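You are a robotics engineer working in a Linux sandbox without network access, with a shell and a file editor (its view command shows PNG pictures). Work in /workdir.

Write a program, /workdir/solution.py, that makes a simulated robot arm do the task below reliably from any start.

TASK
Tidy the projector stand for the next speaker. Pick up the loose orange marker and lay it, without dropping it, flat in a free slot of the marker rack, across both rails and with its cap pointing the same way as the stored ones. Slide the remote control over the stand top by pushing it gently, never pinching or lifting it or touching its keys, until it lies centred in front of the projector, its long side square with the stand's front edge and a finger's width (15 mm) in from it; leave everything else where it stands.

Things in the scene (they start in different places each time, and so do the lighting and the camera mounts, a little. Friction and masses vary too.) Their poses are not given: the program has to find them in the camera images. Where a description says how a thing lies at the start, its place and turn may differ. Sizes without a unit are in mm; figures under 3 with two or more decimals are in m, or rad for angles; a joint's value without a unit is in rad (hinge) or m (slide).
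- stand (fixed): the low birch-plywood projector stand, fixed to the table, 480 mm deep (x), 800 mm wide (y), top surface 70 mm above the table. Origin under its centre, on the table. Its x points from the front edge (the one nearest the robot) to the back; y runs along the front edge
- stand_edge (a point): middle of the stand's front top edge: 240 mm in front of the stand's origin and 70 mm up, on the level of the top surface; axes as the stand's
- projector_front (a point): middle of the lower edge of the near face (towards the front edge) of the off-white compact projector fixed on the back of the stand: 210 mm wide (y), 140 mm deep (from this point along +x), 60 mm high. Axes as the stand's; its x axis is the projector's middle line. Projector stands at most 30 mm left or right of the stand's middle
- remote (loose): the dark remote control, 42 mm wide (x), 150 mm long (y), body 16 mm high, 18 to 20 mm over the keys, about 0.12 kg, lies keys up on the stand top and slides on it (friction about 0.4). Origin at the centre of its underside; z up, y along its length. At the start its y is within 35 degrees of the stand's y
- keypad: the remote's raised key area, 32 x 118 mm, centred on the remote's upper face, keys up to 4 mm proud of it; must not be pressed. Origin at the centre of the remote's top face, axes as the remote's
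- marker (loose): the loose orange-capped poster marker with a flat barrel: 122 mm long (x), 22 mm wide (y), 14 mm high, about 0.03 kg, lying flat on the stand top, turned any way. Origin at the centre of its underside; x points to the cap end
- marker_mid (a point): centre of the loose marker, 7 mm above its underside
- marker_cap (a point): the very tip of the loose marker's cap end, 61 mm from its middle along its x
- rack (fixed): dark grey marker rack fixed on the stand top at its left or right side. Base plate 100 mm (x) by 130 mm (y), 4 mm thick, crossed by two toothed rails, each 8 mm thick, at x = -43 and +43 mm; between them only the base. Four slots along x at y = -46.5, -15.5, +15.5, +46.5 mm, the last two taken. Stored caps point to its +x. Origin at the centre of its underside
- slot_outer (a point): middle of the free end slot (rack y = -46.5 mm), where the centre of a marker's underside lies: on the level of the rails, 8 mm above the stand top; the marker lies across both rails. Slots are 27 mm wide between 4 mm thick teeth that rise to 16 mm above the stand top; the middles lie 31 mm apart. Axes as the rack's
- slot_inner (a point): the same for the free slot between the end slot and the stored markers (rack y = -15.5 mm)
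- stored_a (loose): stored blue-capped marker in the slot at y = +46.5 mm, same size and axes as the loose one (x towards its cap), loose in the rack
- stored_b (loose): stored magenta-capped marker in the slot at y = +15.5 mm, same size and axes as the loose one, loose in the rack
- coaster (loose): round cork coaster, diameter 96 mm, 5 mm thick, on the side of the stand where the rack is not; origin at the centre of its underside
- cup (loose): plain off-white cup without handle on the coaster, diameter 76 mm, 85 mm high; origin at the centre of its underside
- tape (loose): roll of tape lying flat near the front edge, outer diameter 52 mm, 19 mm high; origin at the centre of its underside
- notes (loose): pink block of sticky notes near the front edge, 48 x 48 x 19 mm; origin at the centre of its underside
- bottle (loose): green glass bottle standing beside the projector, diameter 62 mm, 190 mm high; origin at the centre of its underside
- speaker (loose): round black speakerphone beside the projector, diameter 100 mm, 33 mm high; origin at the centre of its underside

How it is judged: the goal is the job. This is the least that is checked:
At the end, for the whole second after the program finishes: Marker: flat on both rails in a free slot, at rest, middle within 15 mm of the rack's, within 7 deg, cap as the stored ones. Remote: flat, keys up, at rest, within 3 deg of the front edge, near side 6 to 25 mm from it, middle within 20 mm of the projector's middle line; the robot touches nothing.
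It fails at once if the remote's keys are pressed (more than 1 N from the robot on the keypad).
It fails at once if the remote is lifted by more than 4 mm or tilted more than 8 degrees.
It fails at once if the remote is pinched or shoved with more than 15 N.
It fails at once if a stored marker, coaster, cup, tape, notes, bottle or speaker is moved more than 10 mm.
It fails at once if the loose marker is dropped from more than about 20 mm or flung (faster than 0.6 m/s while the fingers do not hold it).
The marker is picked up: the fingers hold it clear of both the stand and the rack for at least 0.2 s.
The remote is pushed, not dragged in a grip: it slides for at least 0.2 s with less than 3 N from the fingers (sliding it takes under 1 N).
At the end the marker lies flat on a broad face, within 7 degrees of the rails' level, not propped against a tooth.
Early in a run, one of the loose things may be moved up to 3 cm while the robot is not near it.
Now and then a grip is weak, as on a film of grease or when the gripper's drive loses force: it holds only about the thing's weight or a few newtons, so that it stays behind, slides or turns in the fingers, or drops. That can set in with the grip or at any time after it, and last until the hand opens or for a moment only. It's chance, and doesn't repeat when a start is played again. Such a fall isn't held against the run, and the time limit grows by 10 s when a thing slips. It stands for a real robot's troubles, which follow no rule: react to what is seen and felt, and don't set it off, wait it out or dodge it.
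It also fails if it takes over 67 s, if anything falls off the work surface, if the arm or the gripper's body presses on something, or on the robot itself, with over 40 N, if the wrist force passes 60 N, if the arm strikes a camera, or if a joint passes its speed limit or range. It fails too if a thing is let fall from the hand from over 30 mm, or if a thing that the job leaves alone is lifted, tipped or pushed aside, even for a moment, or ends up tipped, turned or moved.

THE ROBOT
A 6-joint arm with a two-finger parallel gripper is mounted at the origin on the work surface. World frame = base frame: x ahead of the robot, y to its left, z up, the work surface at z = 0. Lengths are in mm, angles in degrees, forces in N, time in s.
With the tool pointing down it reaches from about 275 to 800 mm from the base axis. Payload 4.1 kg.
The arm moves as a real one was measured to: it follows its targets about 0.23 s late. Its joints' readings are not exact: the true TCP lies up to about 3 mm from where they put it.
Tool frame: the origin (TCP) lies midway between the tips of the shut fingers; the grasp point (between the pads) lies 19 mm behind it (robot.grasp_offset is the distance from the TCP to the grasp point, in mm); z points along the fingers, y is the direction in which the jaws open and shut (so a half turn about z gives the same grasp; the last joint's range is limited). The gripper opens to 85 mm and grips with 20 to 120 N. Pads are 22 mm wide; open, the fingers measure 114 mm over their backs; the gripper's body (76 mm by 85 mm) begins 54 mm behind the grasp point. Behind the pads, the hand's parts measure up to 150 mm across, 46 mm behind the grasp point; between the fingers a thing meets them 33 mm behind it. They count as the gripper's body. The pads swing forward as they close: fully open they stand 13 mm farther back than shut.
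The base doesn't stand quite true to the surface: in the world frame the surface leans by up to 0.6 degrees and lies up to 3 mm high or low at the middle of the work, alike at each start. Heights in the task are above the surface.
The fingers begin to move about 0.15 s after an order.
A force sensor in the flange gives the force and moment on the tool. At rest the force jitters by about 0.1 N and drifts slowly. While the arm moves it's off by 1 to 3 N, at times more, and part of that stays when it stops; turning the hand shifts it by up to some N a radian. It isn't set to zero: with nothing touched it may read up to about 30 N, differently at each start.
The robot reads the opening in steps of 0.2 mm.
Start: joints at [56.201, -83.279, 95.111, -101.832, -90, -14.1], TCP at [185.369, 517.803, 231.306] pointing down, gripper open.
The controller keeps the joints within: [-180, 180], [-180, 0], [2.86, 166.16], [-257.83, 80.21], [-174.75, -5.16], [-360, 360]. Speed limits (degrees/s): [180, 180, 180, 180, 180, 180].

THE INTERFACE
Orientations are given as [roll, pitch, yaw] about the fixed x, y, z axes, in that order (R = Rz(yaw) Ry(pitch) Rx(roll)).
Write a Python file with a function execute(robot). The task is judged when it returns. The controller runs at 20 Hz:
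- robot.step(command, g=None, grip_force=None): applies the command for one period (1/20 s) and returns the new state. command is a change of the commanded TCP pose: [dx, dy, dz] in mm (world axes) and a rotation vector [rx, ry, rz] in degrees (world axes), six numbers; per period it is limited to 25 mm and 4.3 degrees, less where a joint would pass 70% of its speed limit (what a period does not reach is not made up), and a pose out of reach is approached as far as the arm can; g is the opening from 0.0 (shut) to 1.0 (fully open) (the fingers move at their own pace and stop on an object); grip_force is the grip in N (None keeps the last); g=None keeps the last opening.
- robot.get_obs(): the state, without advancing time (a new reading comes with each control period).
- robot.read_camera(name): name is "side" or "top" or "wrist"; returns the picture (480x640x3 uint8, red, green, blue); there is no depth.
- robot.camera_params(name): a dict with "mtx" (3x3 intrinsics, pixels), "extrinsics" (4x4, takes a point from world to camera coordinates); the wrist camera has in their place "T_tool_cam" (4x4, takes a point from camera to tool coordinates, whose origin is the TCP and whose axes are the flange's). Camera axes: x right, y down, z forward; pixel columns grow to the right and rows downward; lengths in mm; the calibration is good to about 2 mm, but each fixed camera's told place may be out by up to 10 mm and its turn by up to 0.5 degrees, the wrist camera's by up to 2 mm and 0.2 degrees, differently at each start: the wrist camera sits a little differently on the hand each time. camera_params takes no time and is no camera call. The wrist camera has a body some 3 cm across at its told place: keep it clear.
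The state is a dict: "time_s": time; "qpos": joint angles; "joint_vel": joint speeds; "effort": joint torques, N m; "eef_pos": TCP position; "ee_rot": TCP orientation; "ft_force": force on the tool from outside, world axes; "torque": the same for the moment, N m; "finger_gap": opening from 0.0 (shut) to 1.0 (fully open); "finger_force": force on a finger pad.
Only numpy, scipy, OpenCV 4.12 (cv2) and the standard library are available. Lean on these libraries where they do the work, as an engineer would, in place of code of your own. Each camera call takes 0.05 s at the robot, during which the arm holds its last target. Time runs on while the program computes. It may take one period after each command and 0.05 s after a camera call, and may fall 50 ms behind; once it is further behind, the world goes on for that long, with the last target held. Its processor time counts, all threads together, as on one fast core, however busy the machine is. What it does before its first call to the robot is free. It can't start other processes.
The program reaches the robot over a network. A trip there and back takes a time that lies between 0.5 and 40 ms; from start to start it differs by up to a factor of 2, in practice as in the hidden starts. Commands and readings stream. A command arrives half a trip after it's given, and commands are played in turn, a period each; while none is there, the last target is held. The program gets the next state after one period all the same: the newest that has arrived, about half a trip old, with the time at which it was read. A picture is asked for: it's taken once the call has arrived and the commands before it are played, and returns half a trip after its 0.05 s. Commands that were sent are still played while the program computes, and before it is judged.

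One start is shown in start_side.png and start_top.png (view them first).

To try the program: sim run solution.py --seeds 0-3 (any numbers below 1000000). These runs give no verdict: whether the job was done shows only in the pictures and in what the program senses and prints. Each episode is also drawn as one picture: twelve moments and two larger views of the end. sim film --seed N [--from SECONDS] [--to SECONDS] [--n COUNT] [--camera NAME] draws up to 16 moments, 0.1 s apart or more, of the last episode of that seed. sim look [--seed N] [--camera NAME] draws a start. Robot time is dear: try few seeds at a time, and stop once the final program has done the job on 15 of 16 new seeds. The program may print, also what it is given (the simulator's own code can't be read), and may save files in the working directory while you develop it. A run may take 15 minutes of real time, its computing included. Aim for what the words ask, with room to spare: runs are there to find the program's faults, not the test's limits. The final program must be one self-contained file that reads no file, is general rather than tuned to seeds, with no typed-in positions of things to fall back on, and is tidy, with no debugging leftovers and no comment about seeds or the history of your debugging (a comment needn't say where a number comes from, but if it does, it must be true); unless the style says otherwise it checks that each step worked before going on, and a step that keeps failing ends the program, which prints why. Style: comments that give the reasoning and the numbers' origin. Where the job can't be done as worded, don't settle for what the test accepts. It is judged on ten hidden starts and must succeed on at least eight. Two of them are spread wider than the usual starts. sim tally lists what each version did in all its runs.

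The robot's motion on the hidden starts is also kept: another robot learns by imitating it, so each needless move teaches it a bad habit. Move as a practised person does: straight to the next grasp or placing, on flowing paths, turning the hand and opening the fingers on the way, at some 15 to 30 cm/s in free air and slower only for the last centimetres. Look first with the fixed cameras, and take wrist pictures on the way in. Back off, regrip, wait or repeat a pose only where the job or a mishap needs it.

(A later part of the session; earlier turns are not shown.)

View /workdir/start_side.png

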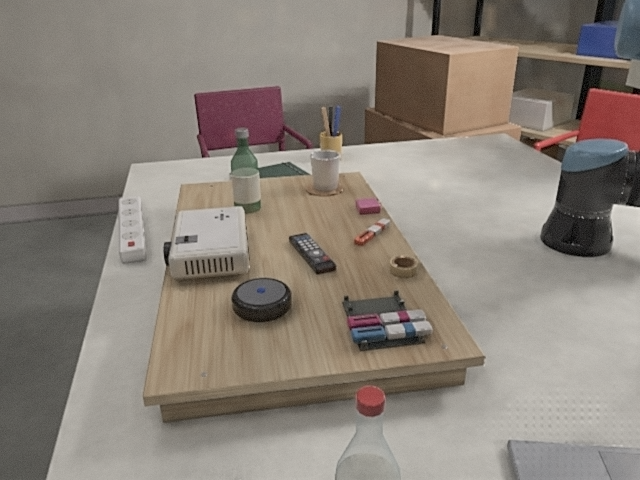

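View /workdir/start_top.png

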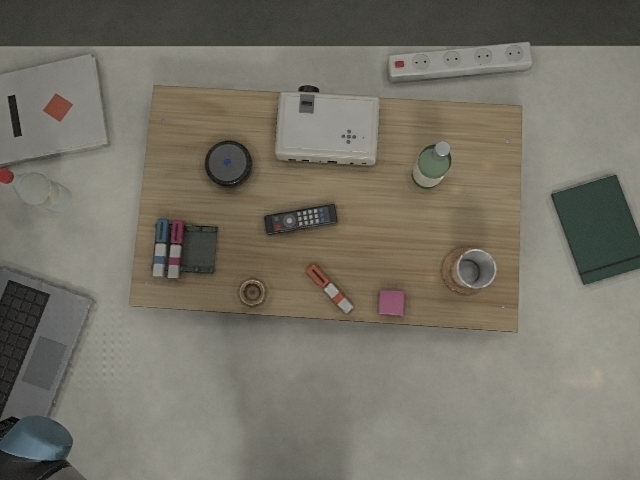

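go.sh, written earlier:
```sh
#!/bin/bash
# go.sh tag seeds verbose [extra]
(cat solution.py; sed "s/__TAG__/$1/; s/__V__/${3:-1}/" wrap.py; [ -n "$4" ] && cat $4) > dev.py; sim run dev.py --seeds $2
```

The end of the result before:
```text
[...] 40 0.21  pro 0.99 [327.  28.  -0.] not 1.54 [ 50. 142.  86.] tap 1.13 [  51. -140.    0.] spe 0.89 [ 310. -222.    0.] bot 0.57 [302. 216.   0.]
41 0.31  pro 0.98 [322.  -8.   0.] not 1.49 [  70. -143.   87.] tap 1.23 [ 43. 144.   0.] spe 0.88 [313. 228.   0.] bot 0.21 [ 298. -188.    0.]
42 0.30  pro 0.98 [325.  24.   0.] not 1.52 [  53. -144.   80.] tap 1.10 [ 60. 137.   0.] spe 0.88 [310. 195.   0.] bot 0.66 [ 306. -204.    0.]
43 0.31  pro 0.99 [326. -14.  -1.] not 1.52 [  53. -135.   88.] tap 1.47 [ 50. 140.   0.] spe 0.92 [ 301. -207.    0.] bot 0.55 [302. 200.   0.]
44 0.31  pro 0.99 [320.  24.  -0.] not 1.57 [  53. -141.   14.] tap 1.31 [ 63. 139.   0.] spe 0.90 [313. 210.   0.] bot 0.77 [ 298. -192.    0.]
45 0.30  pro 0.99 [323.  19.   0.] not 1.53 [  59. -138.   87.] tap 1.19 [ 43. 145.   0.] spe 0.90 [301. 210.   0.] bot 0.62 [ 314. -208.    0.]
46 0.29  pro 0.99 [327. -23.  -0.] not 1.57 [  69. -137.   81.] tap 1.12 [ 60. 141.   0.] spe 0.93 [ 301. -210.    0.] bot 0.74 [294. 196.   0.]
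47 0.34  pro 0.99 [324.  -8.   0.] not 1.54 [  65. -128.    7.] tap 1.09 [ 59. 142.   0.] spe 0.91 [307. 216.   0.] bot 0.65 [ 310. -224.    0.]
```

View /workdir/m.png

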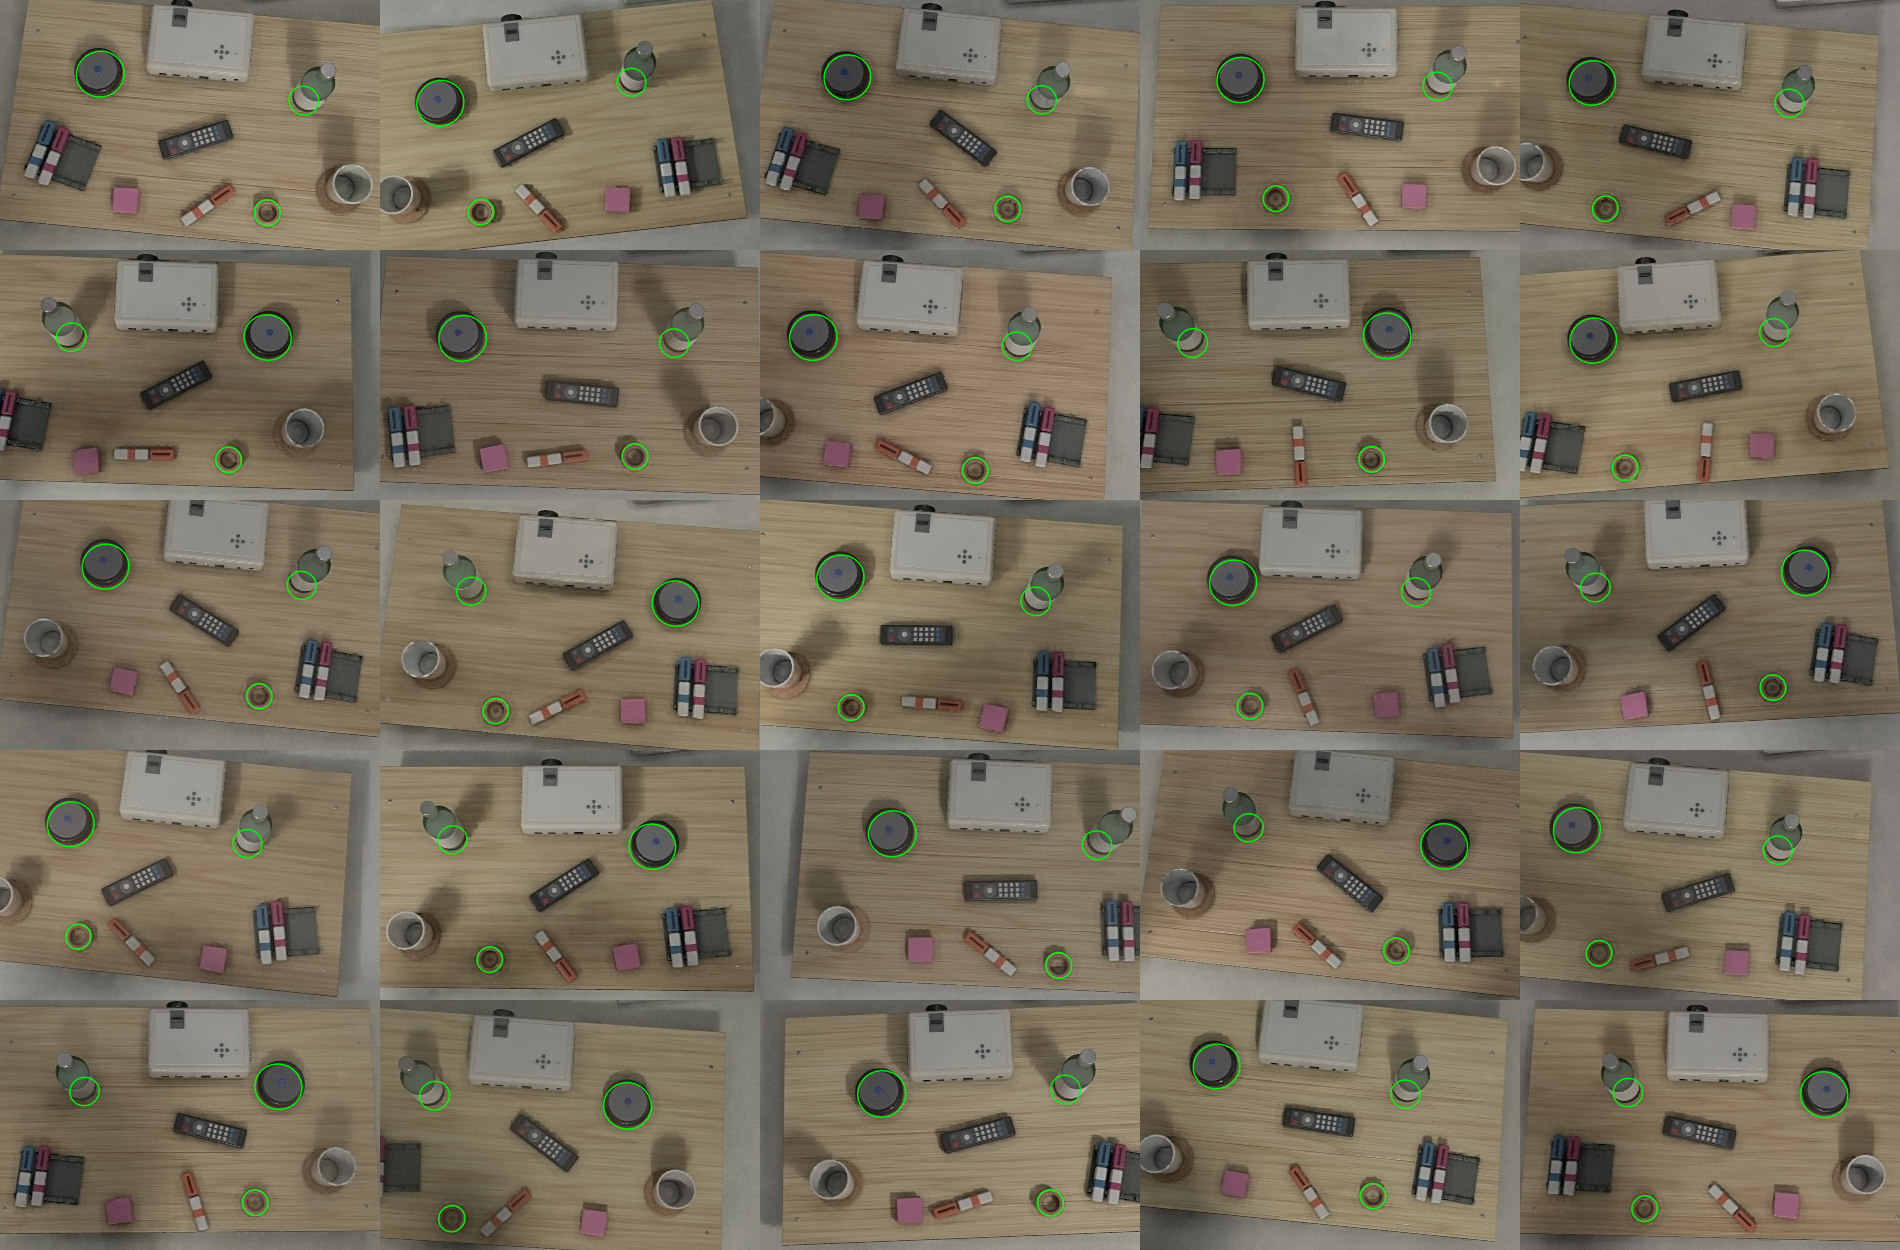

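```bash
cd /workdir; python3 - <<'E'
s=open('solution.py').read()
s=s.replace("ramp(-red, 0.03, 0.1) * yellowish","ramp(-red, 0, 0.07) * yellowish").replace("[0], 4, 0.3)}","[0], 4, 0.15)}").replace("[0], 1.5, 0.3),","[0], 1.5, 0.65),").replace("range(0, 90, 10), 3, 0.8)","range(0, 90, 10), 3, 1.25)")
a=s.index("# ------------------------------------------------------------------------------------ remote")
s=s[:a]+'''# ------------------------------------------------------------------------------------ remote

EDGE_GAP = 15.0
PUSH_SPEED = 100.0
CONTACT = 32.0      # hand to the remote's middle when touching: half a pad plus half the remote
STANDOFF = 8.0      # room between fingers and remote while coming down
PUSH_HEIGHT = 7.0   # fingertips above the stand: low on the 16 mm side, far from the keys
SKEW = 28.0         # in trials the pads did not slide along the remote at this angle
TURN_RATE = 0.8     # deg per mm; in trials the remote followed this within about 1 deg
MARGIN = 5.0        # room kept from other things: about twice the top camera's relative error
OUTLINES = {
    "tape": disc(26), "speaker": disc(50), "bottle": disc(31),
    "notes": 24 * disc(1) / np.abs(disc(1)).max(axis=1, keepdims=True),
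    "projector": np.c_[np.zeros(22), np.linspace(-105, 105, 22)]}


def room_around(pose, half_size, points):
    """Least distance from a rectangle centred on `pose` to `points`; negative if they overlap."""
    if not len(points):
        return np.inf
    beyond = np.abs((points - pose[:2]) @ rz(pose[3])[:2, :2]) - half_size
    return (np.hypot(*beyond.clip(min=0).T) + beyond.max(axis=1).clip(max=0)).min()


def push_step(pose, length, lead):
    """The remote's next pose on its way to the origin, in the goal's frame (it travels to -x).

    Two spread fingers carry the remote along like a flat blade as long as it moves within SKEW
    of square to them and turns by no more than TURN_RATE. The course aims at the middle line
    `lead` mm before the goal; the remote is turned only as far as that course needs.
    """
    def within(value, middle, limit):
        return min(max(value, middle - limit), middle + limit)

    x, y, z, yaw = pose
    course = within(np.degrees(np.arctan2(y, max(x - lead, 15))), 0, 75)
    spare = 0.8 * TURN_RATE * max(x - 15, 0)  # be square 15 mm before the goal
    yaw = within(within(course - within(course, 0, SKEW), 0, spare), yaw, TURN_RATE * length)
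    course = np.radians(within(course, yaw, SKEW))
    return np.array([x - length * np.cos(course), y - length * np.sin(course), z, yaw])


def plan_push(start, points):
    """Play the push through, in the goal's frame, and return (lead, sideways shift of the goal).

    The straightest way that keeps MARGIN from `points` wins. The goal is shifted only if the
    tape or the notes stand too close to it, and no more than needed.
    """
    best = -np.inf, None
    for shift in (0, -2, 2, -4, 4, -6, 6, -9, 9, -12, 12):
        goal = np.array([0, shift, 0, 0])
        if room_around(goal, (21, 75), points) < MARGIN:
            continue
        for lead in (40, 65, 90, 120):
            pose, room = start - goal, np.inf
            while pose[0] > 0:
                pose = push_step(pose, 5, lead)
                room = min(room, room_around(pose + goal, (21, 75), points))
            if abs(pose[1]) > 3 or abs(pose[3]) > 0.5:
                continue
            if room >= MARGIN:
                return lead, shift
            best = max(best, (room, (lead, shift)))
    if best[0] < 1:
        raise Failure("there is no way to push the remote to its place without hitting something")
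    return best[1]


def plan_stance(remote, points):
    """The opening, and the hand's pose in the remote's frame, for coming down behind it.

    Wide, centred fingers steer best; they are narrowed or moved along only to clear `points`.
    """
    best = -np.inf, None
    for opening, along in itertools.product((FULL_OPENING, 68, 50), (0, -12, 12)):
        stance = np.array([CONTACT + STANDOFF, along, PUSH_HEIGHT - pad_retreat(opening), 180])
        hand = compose(remote, stance)
        # Half sizes of the fingers, the linkage and, if lower than the projector, the body.
        parts = [(14, opening / 2 + 15), (20, opening / 2 + 5), (9, 75)]
        if stance[2] + 73 < 60 + MARGIN:
            parts.append((38, 43))
        room = min(room_around(hand, half_size, points) for half_size in parts)
        if room >= MARGIN:
            return opening, stance
        if room > best[0]:
            best = room, (opening, stance)
    return best[1]


class RemoteJob:
    """Push the remote from behind with the sides of both open fingers, watching it all the way."""

    def __init__(self, arm, layout, view):
        self.arm, self.layout = arm, layout
        self.top = {name: layout.require(view, name) for name in ("remote", "projector")}
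        self.survey(view, ("tape", "notes", "speaker", "bottle"))
        middle = relative(layout.stand, self.top["projector"])[1]
        self.top["projector"][3] = layout.stand[3]
        self.top_goal = compose(layout.stand, [EDGE_GAP + 21, middle, 0, 0])
        self.goal = None

    def survey(self, view, names):
        """Update the named things; one that the arm hides keeps its last known place."""
        for name in names:
            pose = self.layout.locate(view, name)
            if pose is not None and np.hypot(*(pose - self.top.get(name, pose))[:2]) < 45:
                self.top[name] = pose

    def outlines(self, *names):
        """Points around the named things, in the goal's frame."""
        poses = {name: relative(self.top_goal, self.top[name]) for name in names if name in self.top}
        return np.vstack([np.zeros((0, 2))] + [OUTLINES[name] @ rz(pose[3])[:2, :2].T + pose[:2]
                                               for name, pose in poses.items()])

    def run(self, surface):
        # Things may have been moved since the first look.
        self.survey(self.arm.look_from_top(), ("remote", "tape", "notes"))
        remote = self.top["remote"] + self.layout.shift
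        remote[2] = surface
        for _ in range(3):
            remote, stance = self.get_behind(remote)
            lead, shift = plan_push(relative(self.goal, remote), self.outlines("tape", "notes"))
            remote = self.push(remote, stance, lead, shift)
            remote = self.leave(remote)
            off = relative(self.goal, remote) - [0, shift, 0, 0]
            report = (f"{EDGE_GAP + off[0]:.1f} mm from the edge, {off[1] + shift:.1f} mm off the "
                      f"middle line and {off[3]:.1f} deg out of square")
            if np.all(np.abs(off[[0, 1, 3]]) < [5, 7, 1.8]):
                print(f"The remote lies {report}.")
                return
            if off[0] < 3:  # pushing from behind can only bring it nearer to the edge
                break
        raise Failure(f"the remote lies {report}")

    def get_behind(self, remote):
        arm, layout = self.arm, self.layout
        track = Track(REMOTE, remote, 3)
        expected = relative(self.top_goal, self.top["remote"]) if self.goal is None \\
            else relative(self.goal, remote)
        arm.opening, stance = plan_stance(expected, self.outlines("projector", "speaker", "bottle"))

        def stance_pose():
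            # Keep to the front until nearly abreast: the bottle stands beside the projector.
            target = compose(track.pose, stance)
            back, across = (target - arm.command)[:2] @ rz(layout.stand[3])[:2, :2]
            lag = np.clip(0.6 * (abs(across) - 50), 0, max(back, 0))
            return target - np.r_[rz(layout.stand[3])[:, 0] * lag, 0]

        # 50 mm up, both of the remote's ends are in view.
        problem = approach(arm, track, stance_pose, look_height=50, top=75)
        if problem is not None:
            raise Failure(f"at the remote, {problem}")
        if self.goal is None:
            # The goal is best known relative to the remote, which both cameras have seen;
            # if they disagree, it has been moved since and the rack's shift has to do.
            shift = (track.pose - self.top["remote"]) * [1, 1, 1, 0]
            agree = np.hypot(*(shift - layout.shift)[:2]) < 12
            self.goal = self.top_goal + (shift if agree else layout.shift)
            self.goal[2] = track.pose[2]
        return track.pose, stance

    def watch(self, remote_in_hand):
        """Measure the remote and, once it is in view, the stand's edge. None if it is not seen."""
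        view = self.arm.look()
        edge = Track(FRONT_EDGE, compose(self.goal, [-EDGE_GAP - 21, 0, 0, 0]), 0.1)
        if edge.add(view, reaches=(20, 5)) and len(edge.rows) > 30:
            self.goal = compose(edge.pose, [EDGE_GAP + 21, relative(edge.pose, self.goal)[1], 0, 0])
        expected = compose(view.hand, remote_in_hand(view.hand))
        expected[2] = self.goal[2]
        track = Track(REMOTE, expected, 0.3)
        seen = track.add(view, reaches=(25, 5)) or track.find(view, 30, 16)
        return view.hand, track.pose if seen else None

    def push(self, remote, stance, lead, shift):
        arm = self.arm
        # Where the remote sits against the fingers. The path is steered for this point, ahead
        # of the lagging arm, and the pictures keep it true.
        seat = relative(arm.command, compose(remote, [-STANDOFF, 0, 0, 0]) + 0)
        seat[[0, 3]] = CONTACT, 180
        gone, misses, last = 0.0, 0, arm.time + 0.4
        while True:
            goal = compose(self.goal, [0, shift, 0, 0])
            here = relative(goal, compose(arm.command, seat))
            if here[0] < 0.3:
                break
            # Meet the remote at 35 mm/s and ease off at the end, so that it never slides ahead.
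            speed = min(35 + 5 * max(gone - STANDOFF - 2, 0), PUSH_SPEED, 15 + 4 * here[0])
            length = min(speed * PERIOD, here[0])
            there = compose(here, [-length, 0, 0, 0]) if gone < STANDOFF \\
                else push_step(here, length, lead)
            zero = arm.recent_force()
            arm.step(arm.error(compose(compose(goal, there), invert(seat))) * [1, 1, 0, 1])
            gone += length
            if np.hypot(*(arm.force() - zero)[:2]) > 7:  # sliding takes under 1 N
                arm.halt()
                raise Failure("the remote is blocked")
            if arm.time > last + 0.45:
                hand, seen = self.watch(lambda hand: seat)
                last, misses = arm.time, 0 if seen is not None else misses + 1
                if misses > 2:
                    raise Failure("the remote is no longer seen in front of the fingers")
                if seen is not None:
                    now = relative(hand, seen)
                    seat[1] = now[1]
                    if abs(wrap(now[3] - 180)) < 1 and now[0] < CONTACT + 4:  # on both fingers
                        seat[0] = now[0]
        deadline = arm.time + 0.5
        while not arm.arrived(arm.command, 1.0) and arm.time < deadline:
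            arm.step()
        return compose(arm.command, seat)

    def leave(self, remote):
        """Draw the fingers back and up, and return the remote's pose as seen from there."""
        arm = self.arm
        start = arm.command
        while arm.command[2] < start[2] + 59.9:
            # The fingers part from the remote before they rise, so as not to lift its side.
            parted = np.hypot(*(arm.command - start)[:2]) > 2.5
            arm.steer(compose(start, [-12, 0, 60 * parted, 0]))
        _, seen = self.watch(lambda hand: relative(hand, remote))
        if seen is None:
            raise Failure("the remote is not seen after the push")
        return seen


def execute(robot):
    arm = Arm(robot)
    try:
        view = arm.look_from_top()
        layout = Layout(view)
        marker_job, remote_job = MarkerJob(arm, layout, view), RemoteJob(arm, layout, view)
        marker_job.run()
        remote_job.run(marker_job.surface)
    except Failure as failure:
        print(f"Stopped at {arm.time:.1f} s: {failure}.")
'''
s=s.replace("relative(arm.command, compose(remote, [-STANDOFF, 0, 0, 0]) + 0)","relative(arm.command, remote)")
s=s.replace("def push(self, remote, stance, lead, shift)","def push(self, remote, lead, shift)").replace("remote, stance = self.get_behind(remote)","remote = self.get_behind(remote)").replace("self.push(remote, stance, lead, shift)","self.push(remote, lead, shift)").replace("return track.pose, stance","return track.pose")
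# shared approach
a=s.index("def descend(");b=s.index("def band_in")
s=s[:a]+s[b:]
s=s.replace('''# ------------------------------------------------------------------------------------ marker
''','''def sink(arm, target, slow_from, creep, limit):
    """One period down to `target`, at `creep` mm/s over the last `slow_from` mm.
    Stops and returns True if the hand is pushed up by more than `limit` N."""
    left = max(arm.command[2] - target[2] - slow_from, 0)
    zero = arm.recent_force()
    arm.steer(target, sink=min(creep + 5 * left, 130))
    touched = arm.force()[2] - zero[2] > limit
    if touched:
        arm.halt()
    return touched


def approach(arm, track, goal, look_height, top):
    """Bring the hand to `goal()` beside a thing, refining the thing's track on the way in.

    The hand stays `look_height` above the stand until it has seen the thing, and no higher than
    `top`. Returns None, or what went wrong.
    """
    # One picture as the thing comes into view, and one as the hand is nearly in line: by then
    # it moves slowly, and all of the thing shows between or ahead of the fingers.
    marks, misses, deadline = [45, 10], 0, arm.time + 12
    while marks or not arm.arrived(goal(), 2.5):
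        target = goal()
        if arm.time > deadline:
            return "the arm does not reach its target"
        if marks or arm.distance(target) > 3:
            lift = target[2] - track.pose[2]
            clear = target[2] - min(lift, 0) + (35 if track.seen and not marks else look_height)
            arm.travel(target, clear, top=track.pose[2] + top)
        elif sink(arm, target, 4, 35, limit=6):
            if arm.pose[2] > target[2] + 7:
                return "a finger landed on something"
            arm.step([0, 0, 3, 0])  # it was the stand, a little higher than it looked
            return None
        if marks and np.linalg.norm(arm.error(target, arm.pose) * arm.WEIGHTS) < marks[0]:
            if track.find(arm.look(), 55, 24) or len(marks) > 1:
                marks.pop(0)
            elif (misses := misses + 1) > 3:
                return "the wrist camera does not see it"
    return None


# ------------------------------------------------------------------------------------ marker
''')
a=s.index("        pictures, misses, last = 0, 0, -1.0");b=s.index("        arm.opening = 0\n")
s=s[:a]+'''        # From 70 mm up both of the marker's ends are in view; their distance gives the height.
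        problem = approach(arm, track, lambda: grasp_pose(track.pose), look_height=70, top=165)
        if problem is not None:
            return f"at the marker, {problem}"
        self.marker = track.pose
        if self.home is None:
            self.home, self.surface = track.pose, track.pose[2]
'''+s[b:]
s=s.replace('''            if count > 3 and arm.gap < PICK_OPENING - 5 and abs(before - arm.gap) < 0.5:''','''            if count > 4 and arm.gap < PICK_OPENING - 5 and abs(before - arm.gap) < 0.5:''')
s=s.replace('''            self.rack = Track(RACK, self.top_rack + self.layout.shift, 3)
''','''            self.rack = Track(RACK, np.r_[self.top_rack[:2], self.surface, self.top_rack[3]], 3)
''').replace("self.rack.find(view, 30, 4)","self.rack.find(view, 35, 4)")
s=s.replace("            descend(arm, target, 15, 25, threshold=8)\n","            self.lower(target, 15, 25, 8)\n").replace("touched = descend(arm, seated - [0, 0, 2.5, 0], 5, 10)","touched = self.lower(seated - [0, 0, 3, 0], 5, 10, TOUCH_FORCE)").replace("down to 2.5 mm below","down to 3 mm below")
s=s.replace('''    def release(self):''','''    def lower(self, target, slow_from, creep, limit):
        """Lower the marker until it touches (True) or the hand has come to `target`."""
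        deadline = self.arm.time + 5
        while not self.arm.arrived(target, 0.7) and self.arm.time < deadline:
            if sink(self.arm, target, slow_from, creep, limit):
                return True
        return False

    def release(self):''')
s=s.replace("TIP_HEIGHT = 4.0 ","TIP_HEIGHT = 5.5 ")
open('solution.py','w').write(s)
E
cat > mc.py <<'E'
from solution import *
import pickle,time,collections
A=pickle.load(open('d/survey.pk','rb')); rng=np.random.default_rng(0)
for mode in('usual','moved','wide'):
    C=collections.Counter(); S=collections.Counter(); T=[]
    for k in range(300):
        d=A[k%48]; g=np.array([36,d['projector'][1],0,0]); r=np.array([rng.uniform(190,215),rng.uniform(-60,60),0,rng.uniform(-35,35)])
        if mode=='moved': a=rng.uniform(0,6.3); r[:2]+=30*np.array([np.cos(a),np.sin(a)])
        if mode=='wide': r=np.array([rng.uniform(180,225),rng.uniform(-85,85),0,rng.uniform(-45,45)])
        o=lambda *N:np.vstack([OUTLINES[n]@rz(d[n][3])[:2,:2].T+d[n][:2]-g[:2] for n in N])
        t=time.time()
        try: l,sh=plan_push(r-g,o('tape','notes')); C[(l,abs(sh))]+=1
        except Failure: C['fail']+=1; print((r-g).round(),end='')
        T.append(time.time()-t)
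        op,st=plan_stance(r-g,o('projector','speaker','bottle')); h=compose(r-g,st)
        S[(op,abs(float(st[1])),bool(min(room_around(h,p,o('projector','speaker','bottle')) for p in[(14,op/2+15),(9,75)])>0))]+=1
    print('\n',mode,C,S,max(T))
E
python3 mc.py
```

```text

 usual Counter({(40, 0): 300}) Counter({(85.0, 0.0, True): 300}) 0.0018382072448730469

 moved Counter({(40, 0): 299, (40, 12): 1}) Counter({(85.0, 0.0, True): 295, (85.0, 12.0, True): 5}) 0.028384923934936523
[ 145. -105.    0.   43.][171. -69.   0.  42.]
 wide Counter({(40, 0): 294, (65, 0): 4, 'fail': 2}) Counter({(85.0, 0.0, True): 300}) 0.06561946868896484
```

```bash
cd /workdir; python3 - <<'E'
s=open('solution.py').read()
s=s.replace('''            lift = target[2] - track.pose[2]
            clear = target[2] - min(lift, 0) + (35 if track.seen and not marks else look_height)
            arm.travel(target, clear, top=track.pose[2] + top)
''','''            # Once the thing is seen the commands may go lower: the arm is 25 mm behind them.
            tips = 35 if not marks else look_height - 20 * track.seen
            level = track.pose[2] - pad_retreat(arm.opening)
            arm.travel(target, level + tips, top=level + top)
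''').replace("look_height=50, top=75","look_height=60, top=80").replace("# 50 mm up, both","# 60 mm up, both")
open('solution.py','w').write(s)
E
cat > x_touch.py <<'E'
_ap=approach
def approach(arm,track,goal,**k):
    r=_ap(arm,track,goal,**k)
    z0=arm.command.copy()
    for _ in range(6): arm.step()
    f0=arm.force()[2]
    for _ in range(60):
        arm.step([0,0,-.3,0])
        if arm.force()[2]-f0>2: break
    print('TOUCH',arm.pose.round(1),'gap',round(arm.gap,1),'surface',round(arm.pose[2]+pad_retreat(arm.gap),1),'seen',track.pose[2].round(1))
    while not arm.arrived(z0,1): arm.steer(z0)
    return r
E
./go.sh b 1-3 1 x_touch.py | grep -v "FRONT_EDGE False"
```

```text
seed 1: ran (22.13 s, 0.18 s of it while the program computed)
  peaks (forces smoothed over 0.04 s; joint_speed as a share of its limit): {'wrist_N': 15.61, 'joint_speed': 0.42}
  printed:
      t2.49 pic 1 MARKER True [480.7  54.2  68.5 223.2] 115 rel [ -13.2  -53.8 -107.2  179.9] v [  87. -140. -110.   -9.]
      t3.00 pic 2 MARKER True [481.   53.3  68.  223.2] 255 rel [  -2.8   -9.2  -65.5 -179.5] v [ 27. -52. -82.   3.]
    TOUCH [481.1  53.3  66.6  43.2] gap 40.1 surface 68.6 seen 68.0
      t6.41 pic 3 MARKER True [480.5  53.8  68.1 223.4] 100 rel [  -0.2    0.8   -5.5 -179.7] v [ 0. -0.  1. -0.]
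      t9.18 pic 5 RACK True [ 567.5 -256.1   72.1    6.2] 93 rel [ -24.7   20.3  -53.3 -155.5] v [  35. -142.   -7.   59.]
      t9.49 pic 6 RACK True [ 569.1 -258.2   69.5    6.9] 180 rel [  -8.6   -7.6  -52.3 -168.7] v [  36. -109.  -14.   34.]
      t9.81 pic 7 RACK True [ 568.5 -257.2   70.     6.6] 223 rel [  -1.3  -33.8  -48.  -176.6] v [ 25. -61.  -9.  17.]
      t11.43 pic 8 MARKER True [ 574.1 -303.8   79.1    6.5] 143 rel [  -0.3    1.1  -16.5 -179.7] v [ 1. -1. 96.  0.]
      t13.44 pic 10 REMOTE True [621.2  73.7  72.2  27.7] 147 rel [   5.8  -16.4  -60.3 -178. ] v [ 97. 124. -30.   6.]
      t13.76 pic 11 REMOTE True [621.   73.3  71.9  27.5] 302 rel [  33.2   -3.3  -46.4 -179.6] v [ 31.  45. -71.   4.]
    TOUCH [ 656.5   91.8   56.3 -152.5] gap 85.1 surface 70.4 seen 71.9
      t17.87 pic 12 REMOTE True [597.6  64.   71.7  10. ] 121 rel [  30.8   -0.1    6.9 -179.7] v [-82. -52.   0. -34.]
      t18.43 pic 13 REMOTE True [550.9  45.7  71.7   5.5] 123 rel [  30.8    0.3    6.8 -179.7] v [-92. -35.   0.  -0.]
      t18.99 pic 14 REMOTE True [504.5  29.8  71.7   5.5] 123 rel [  30.8   -0.2    6.8 -179.7] v [-95. -25.   0.   0.]
      t19.55 pic 15 FRONT_EDGE True [421.7  18.8  71.9   5.4] 36 rel [  72.6    0.1    7.  -179.8] v [-43.  -5.  -0.  -0.]
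      t19.55 pic 15 REMOTE True [463.2  22.8  71.7   5.4] 123 rel [  31.    -0.1    6.9 -179.8] v [-43.  -5.  -0.  -0.]
      t20.66 pic 16 FRONT_EDGE True [421.7  18.7  71.9   5.4] 46 rel [  77.8   -0.   -42.1 -179.9] v [ 0.  0. 70.  0.]
      t20.66 pic 16 REMOTE True [456.9  22.5  71.1   5.4] 157 rel [  42.4   -0.6  -42.9 -179.9] v [ 0.  0. 70.  0.]
    The remote lies 14.4 mm from the edge, 0.5 mm off the middle line and 0.0 deg out of square.
    d/run_b_557.pkl
seed 2: ran (21.31 s, 0.12 s of it while the program computed)
  peaks (forces smoothed over 0.04 s; joint_speed as a share of its limit): {'wrist_N': 13.09, 'joint_speed': 0.36}
  printed:
      t2.73 pic 1 MARKER True [486.7  -3.9  67.5 225. ] 93 rel [ -19.9  -32.4 -107.8 -180. ] v [  82. -142. -110.   -7.]
      t3.08 pic 2 MARKER True [486.6  -4.   66.8 225.1] 240 rel [  -7.7   -1.2  -74.8 -179. ] v [-10. -46. -99.   3.]
    TOUCH [486.6  -4.   67.1  45.1] gap 40.1 surface 69.1 seen 66.8
      t6.14 pic 3 MARKER True [487.2  -4.7  66.9 225.3] 104 rel [  -0.1   -0.8   -5.4 -179.8] v [ 0. -0.  1.  0.]
      t8.47 pic 5 RACK True [566.8 285.9  66.7 -14.8] 98 rel [  46.1  -86.6  -57.4 -153.7] v [ 38. 128.  -6.  62.]
      t8.72 pic 6 RACK True [566.3 286.7  66.6 -14.4] 135 rel [  20.1  -68.6  -54.2 -166.2] v [ 14.  75. -16.  40.]
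      t9.04 pic 7 RACK True [566.2 286.9  67.2 -14.4] 163 rel [   5.9  -54.9  -49.5 -175.3] v [  4.  38. -11.  22.]
      t10.95 pic 8 MARKER True [554.4 242.1  75.5 -14.4] 145 rel [   0.3   -1.   -14.1 -179.8] v [ 1.  0. 96. -0.]
      t12.67 pic 10 REMOTE True [625.2 -42.4  73.3 -36.5] 136 rel [  1.6   8.9 -58.4 177.9] v [ 107. -129.  -24.   -9.]
      t12.97 pic 11 REMOTE True [625.4 -43.   72.1 -36.4] 289 rel [ 31.9   1.7 -45.9 179.6] v [ 35. -41. -70.  -3.]
    TOUCH [657.6 -66.8  57.1 143.6] gap 85.1 surface 71.2 seen 72.1
      t16.98 pic 12 REMOTE True [602.2 -32.8  71.9 344.5] 116 rel [  30.2    1.4    6.9 -180. ] v [-74.  76.   0.  64.]
      t17.55 pic 13 REMOTE True [559.  -11.7  71.9 355.3] 122 rel [  30.4    1.9    6.8 -179.9] v [-88.  44.   0.   1.]
      t18.11 pic 14 REMOTE True [513.9   9.9  71.9 355.3] 115 rel [  30.6    2.3    6.8 -180. ] v [-91.  36.   0.   0.]
      t18.62 pic 15 FRONT_EDGE True [426.   23.3  72.1  -4.6] 36 rel [  78.2    1.8    7.  -179.9] v [-56.   7.  -0.   0.]
      t18.62 pic 15 REMOTE True [473.3  19.6  71.9 355.4] 113 rel [  30.7    1.6    6.8 -179.9] v [-56.   7.  -0.   0.]
      t19.83 pic 16 FRONT_EDGE True [426.2  23.2  72.1  -4.6] 45 rel [  78.7    2.   -42.1 -180. ] v [ 0.  0. 70.  0.]
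      t19.83 pic 16 REMOTE True [463.   21.3  71.2 355.4] 157 rel [ 41.9   0.9 -43.  179.9] v [ 0.  0. 70.  0.]
    The remote lies 15.8 mm from the edge, 1.1 mm off the middle line and -0.1 deg out of square.
    d/run_b_3343.pkl
seed 3: ran (22.14 s, 0.24 s of it while the program computed)
  peaks (forces smoothed over 0.04 s; joint_speed as a share of its limit): {'wrist_N': 15.8, 'joint_speed': 0.43}
  printed:
      t3.55 pic 1 MARKER True [482.3 -47.1  70.   35. ] 142 rel [  -2.5   25.9 -106.4 -171.5] v [  57. -115. -110.   28.]
      t3.92 pic 2 MARKER True [482.1 -46.7  69.7  35. ] 302 rel [  -1.6    1.3  -76.8 -177.8] v [ 16. -12. -94.  12.]
    TOUCH [ 482.1  -46.7   67.3 -145. ] gap 40.1 surface 69.3 seen 69.7
      t7.53 pic 3 MARKER True [481.4 -46.3  69.8  35.6] 105 rel [   0.3   -0.8   -5.5 -179.4] v [ 0. -0.  1.  0.]
      t9.06 pic 5 RACK True [530.6 272.2  70.1   1.7] 43 rel [ -51.3 -144.6  -56.9  168.2] v [ 44. 236.  -7. -30.]
      t9.32 pic 6 RACK True [531.  272.3  71.8   1.5] 103 rel [ -21.1 -101.5  -52.2  174.1] v [ 27. 155. -14. -18.]
      t9.69 pic 7 RACK True [531.1 272.6  72.    1.6] 127 rel [ -4.  -62.7 -47.5 178.9] v [ 14.  81. -11.  -9.]
      t11.60 pic 8 MARKER True [531.8 225.9  78.2   1.4] 145 rel [   0.8   -0.7  -15.7 -179.6] v [  1.   0. 101.   0.]
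      t13.32 pic 10 REMOTE True [631.4 -63.3  73.2  -5.8] 146 rel [  7.5  26.8 -61.2 179.8] v [ 122. -117.  -26.   -3.]
      t13.64 pic 11 REMOTE True [631.1 -63.2  72.9  -5.9] 299 rel [ 33.4   6.3 -48.  180. ] v [ 41. -44. -73.   1.]
    TOUCH [670.9 -67.4  57.4 174.1] gap 85.1 surface 71.5 seen 72.9
      t17.75 pic 12 REMOTE True [605.1 -57.6  72.8 361. ] 122 rel [  32.2    2.2    7.  -179.7] v [-89.  29.   0.   3.]
      t18.32 pic 13 REMOTE True [558.2 -42.5  72.8   1.1] 122 rel [  32.1    2.2    6.9 -179.9] v [-93.  31.   0.   0.]
      t18.83 pic 14 REMOTE True [516.  -28.8  72.8   1.1] 121 rel [  32.2    2.4    6.9 -179.9] v [-93.  29.   0.   0.]
      t19.39 pic 15 FRONT_EDGE True [418.4 -22.7  72.9   1. ] 35 rel [  82.6    2.     7.  -180. ] v [-66.   1.  -0.   0.]
      t19.39 pic 15 REMOTE True [468.6 -22.3  72.8   1.2] 121 rel [  32.3    2.5    6.8 -179.8] v [-66.   1.  -0.   0.]
      t20.66 pic 16 FRONT_EDGE True [418.2 -22.7  72.9   1.1] 45 rel [  80.8    2.2  -42.1 -180. ] v [ 0.  0. 70.  0.]
      t20.66 pic 16 REMOTE True [ 455.5  -21.2   72.1 -358.9] 157 rel [  43.5    1.5  -42.9 -179.9] v [ 0.  0. 70.  0.]
    The remote lies 16.4 mm from the edge, 0.8 mm off the middle line and 0.1 deg out of square.
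    d/run_b_1587.pkl
seed 1 drawn, picture: /workdir/pics/film_6_1.png
seed 2 drawn, picture: /workdir/pics/film_6_2.png
seed 3 drawn, picture: /workdir/pics/film_6_3.png
3 run
```

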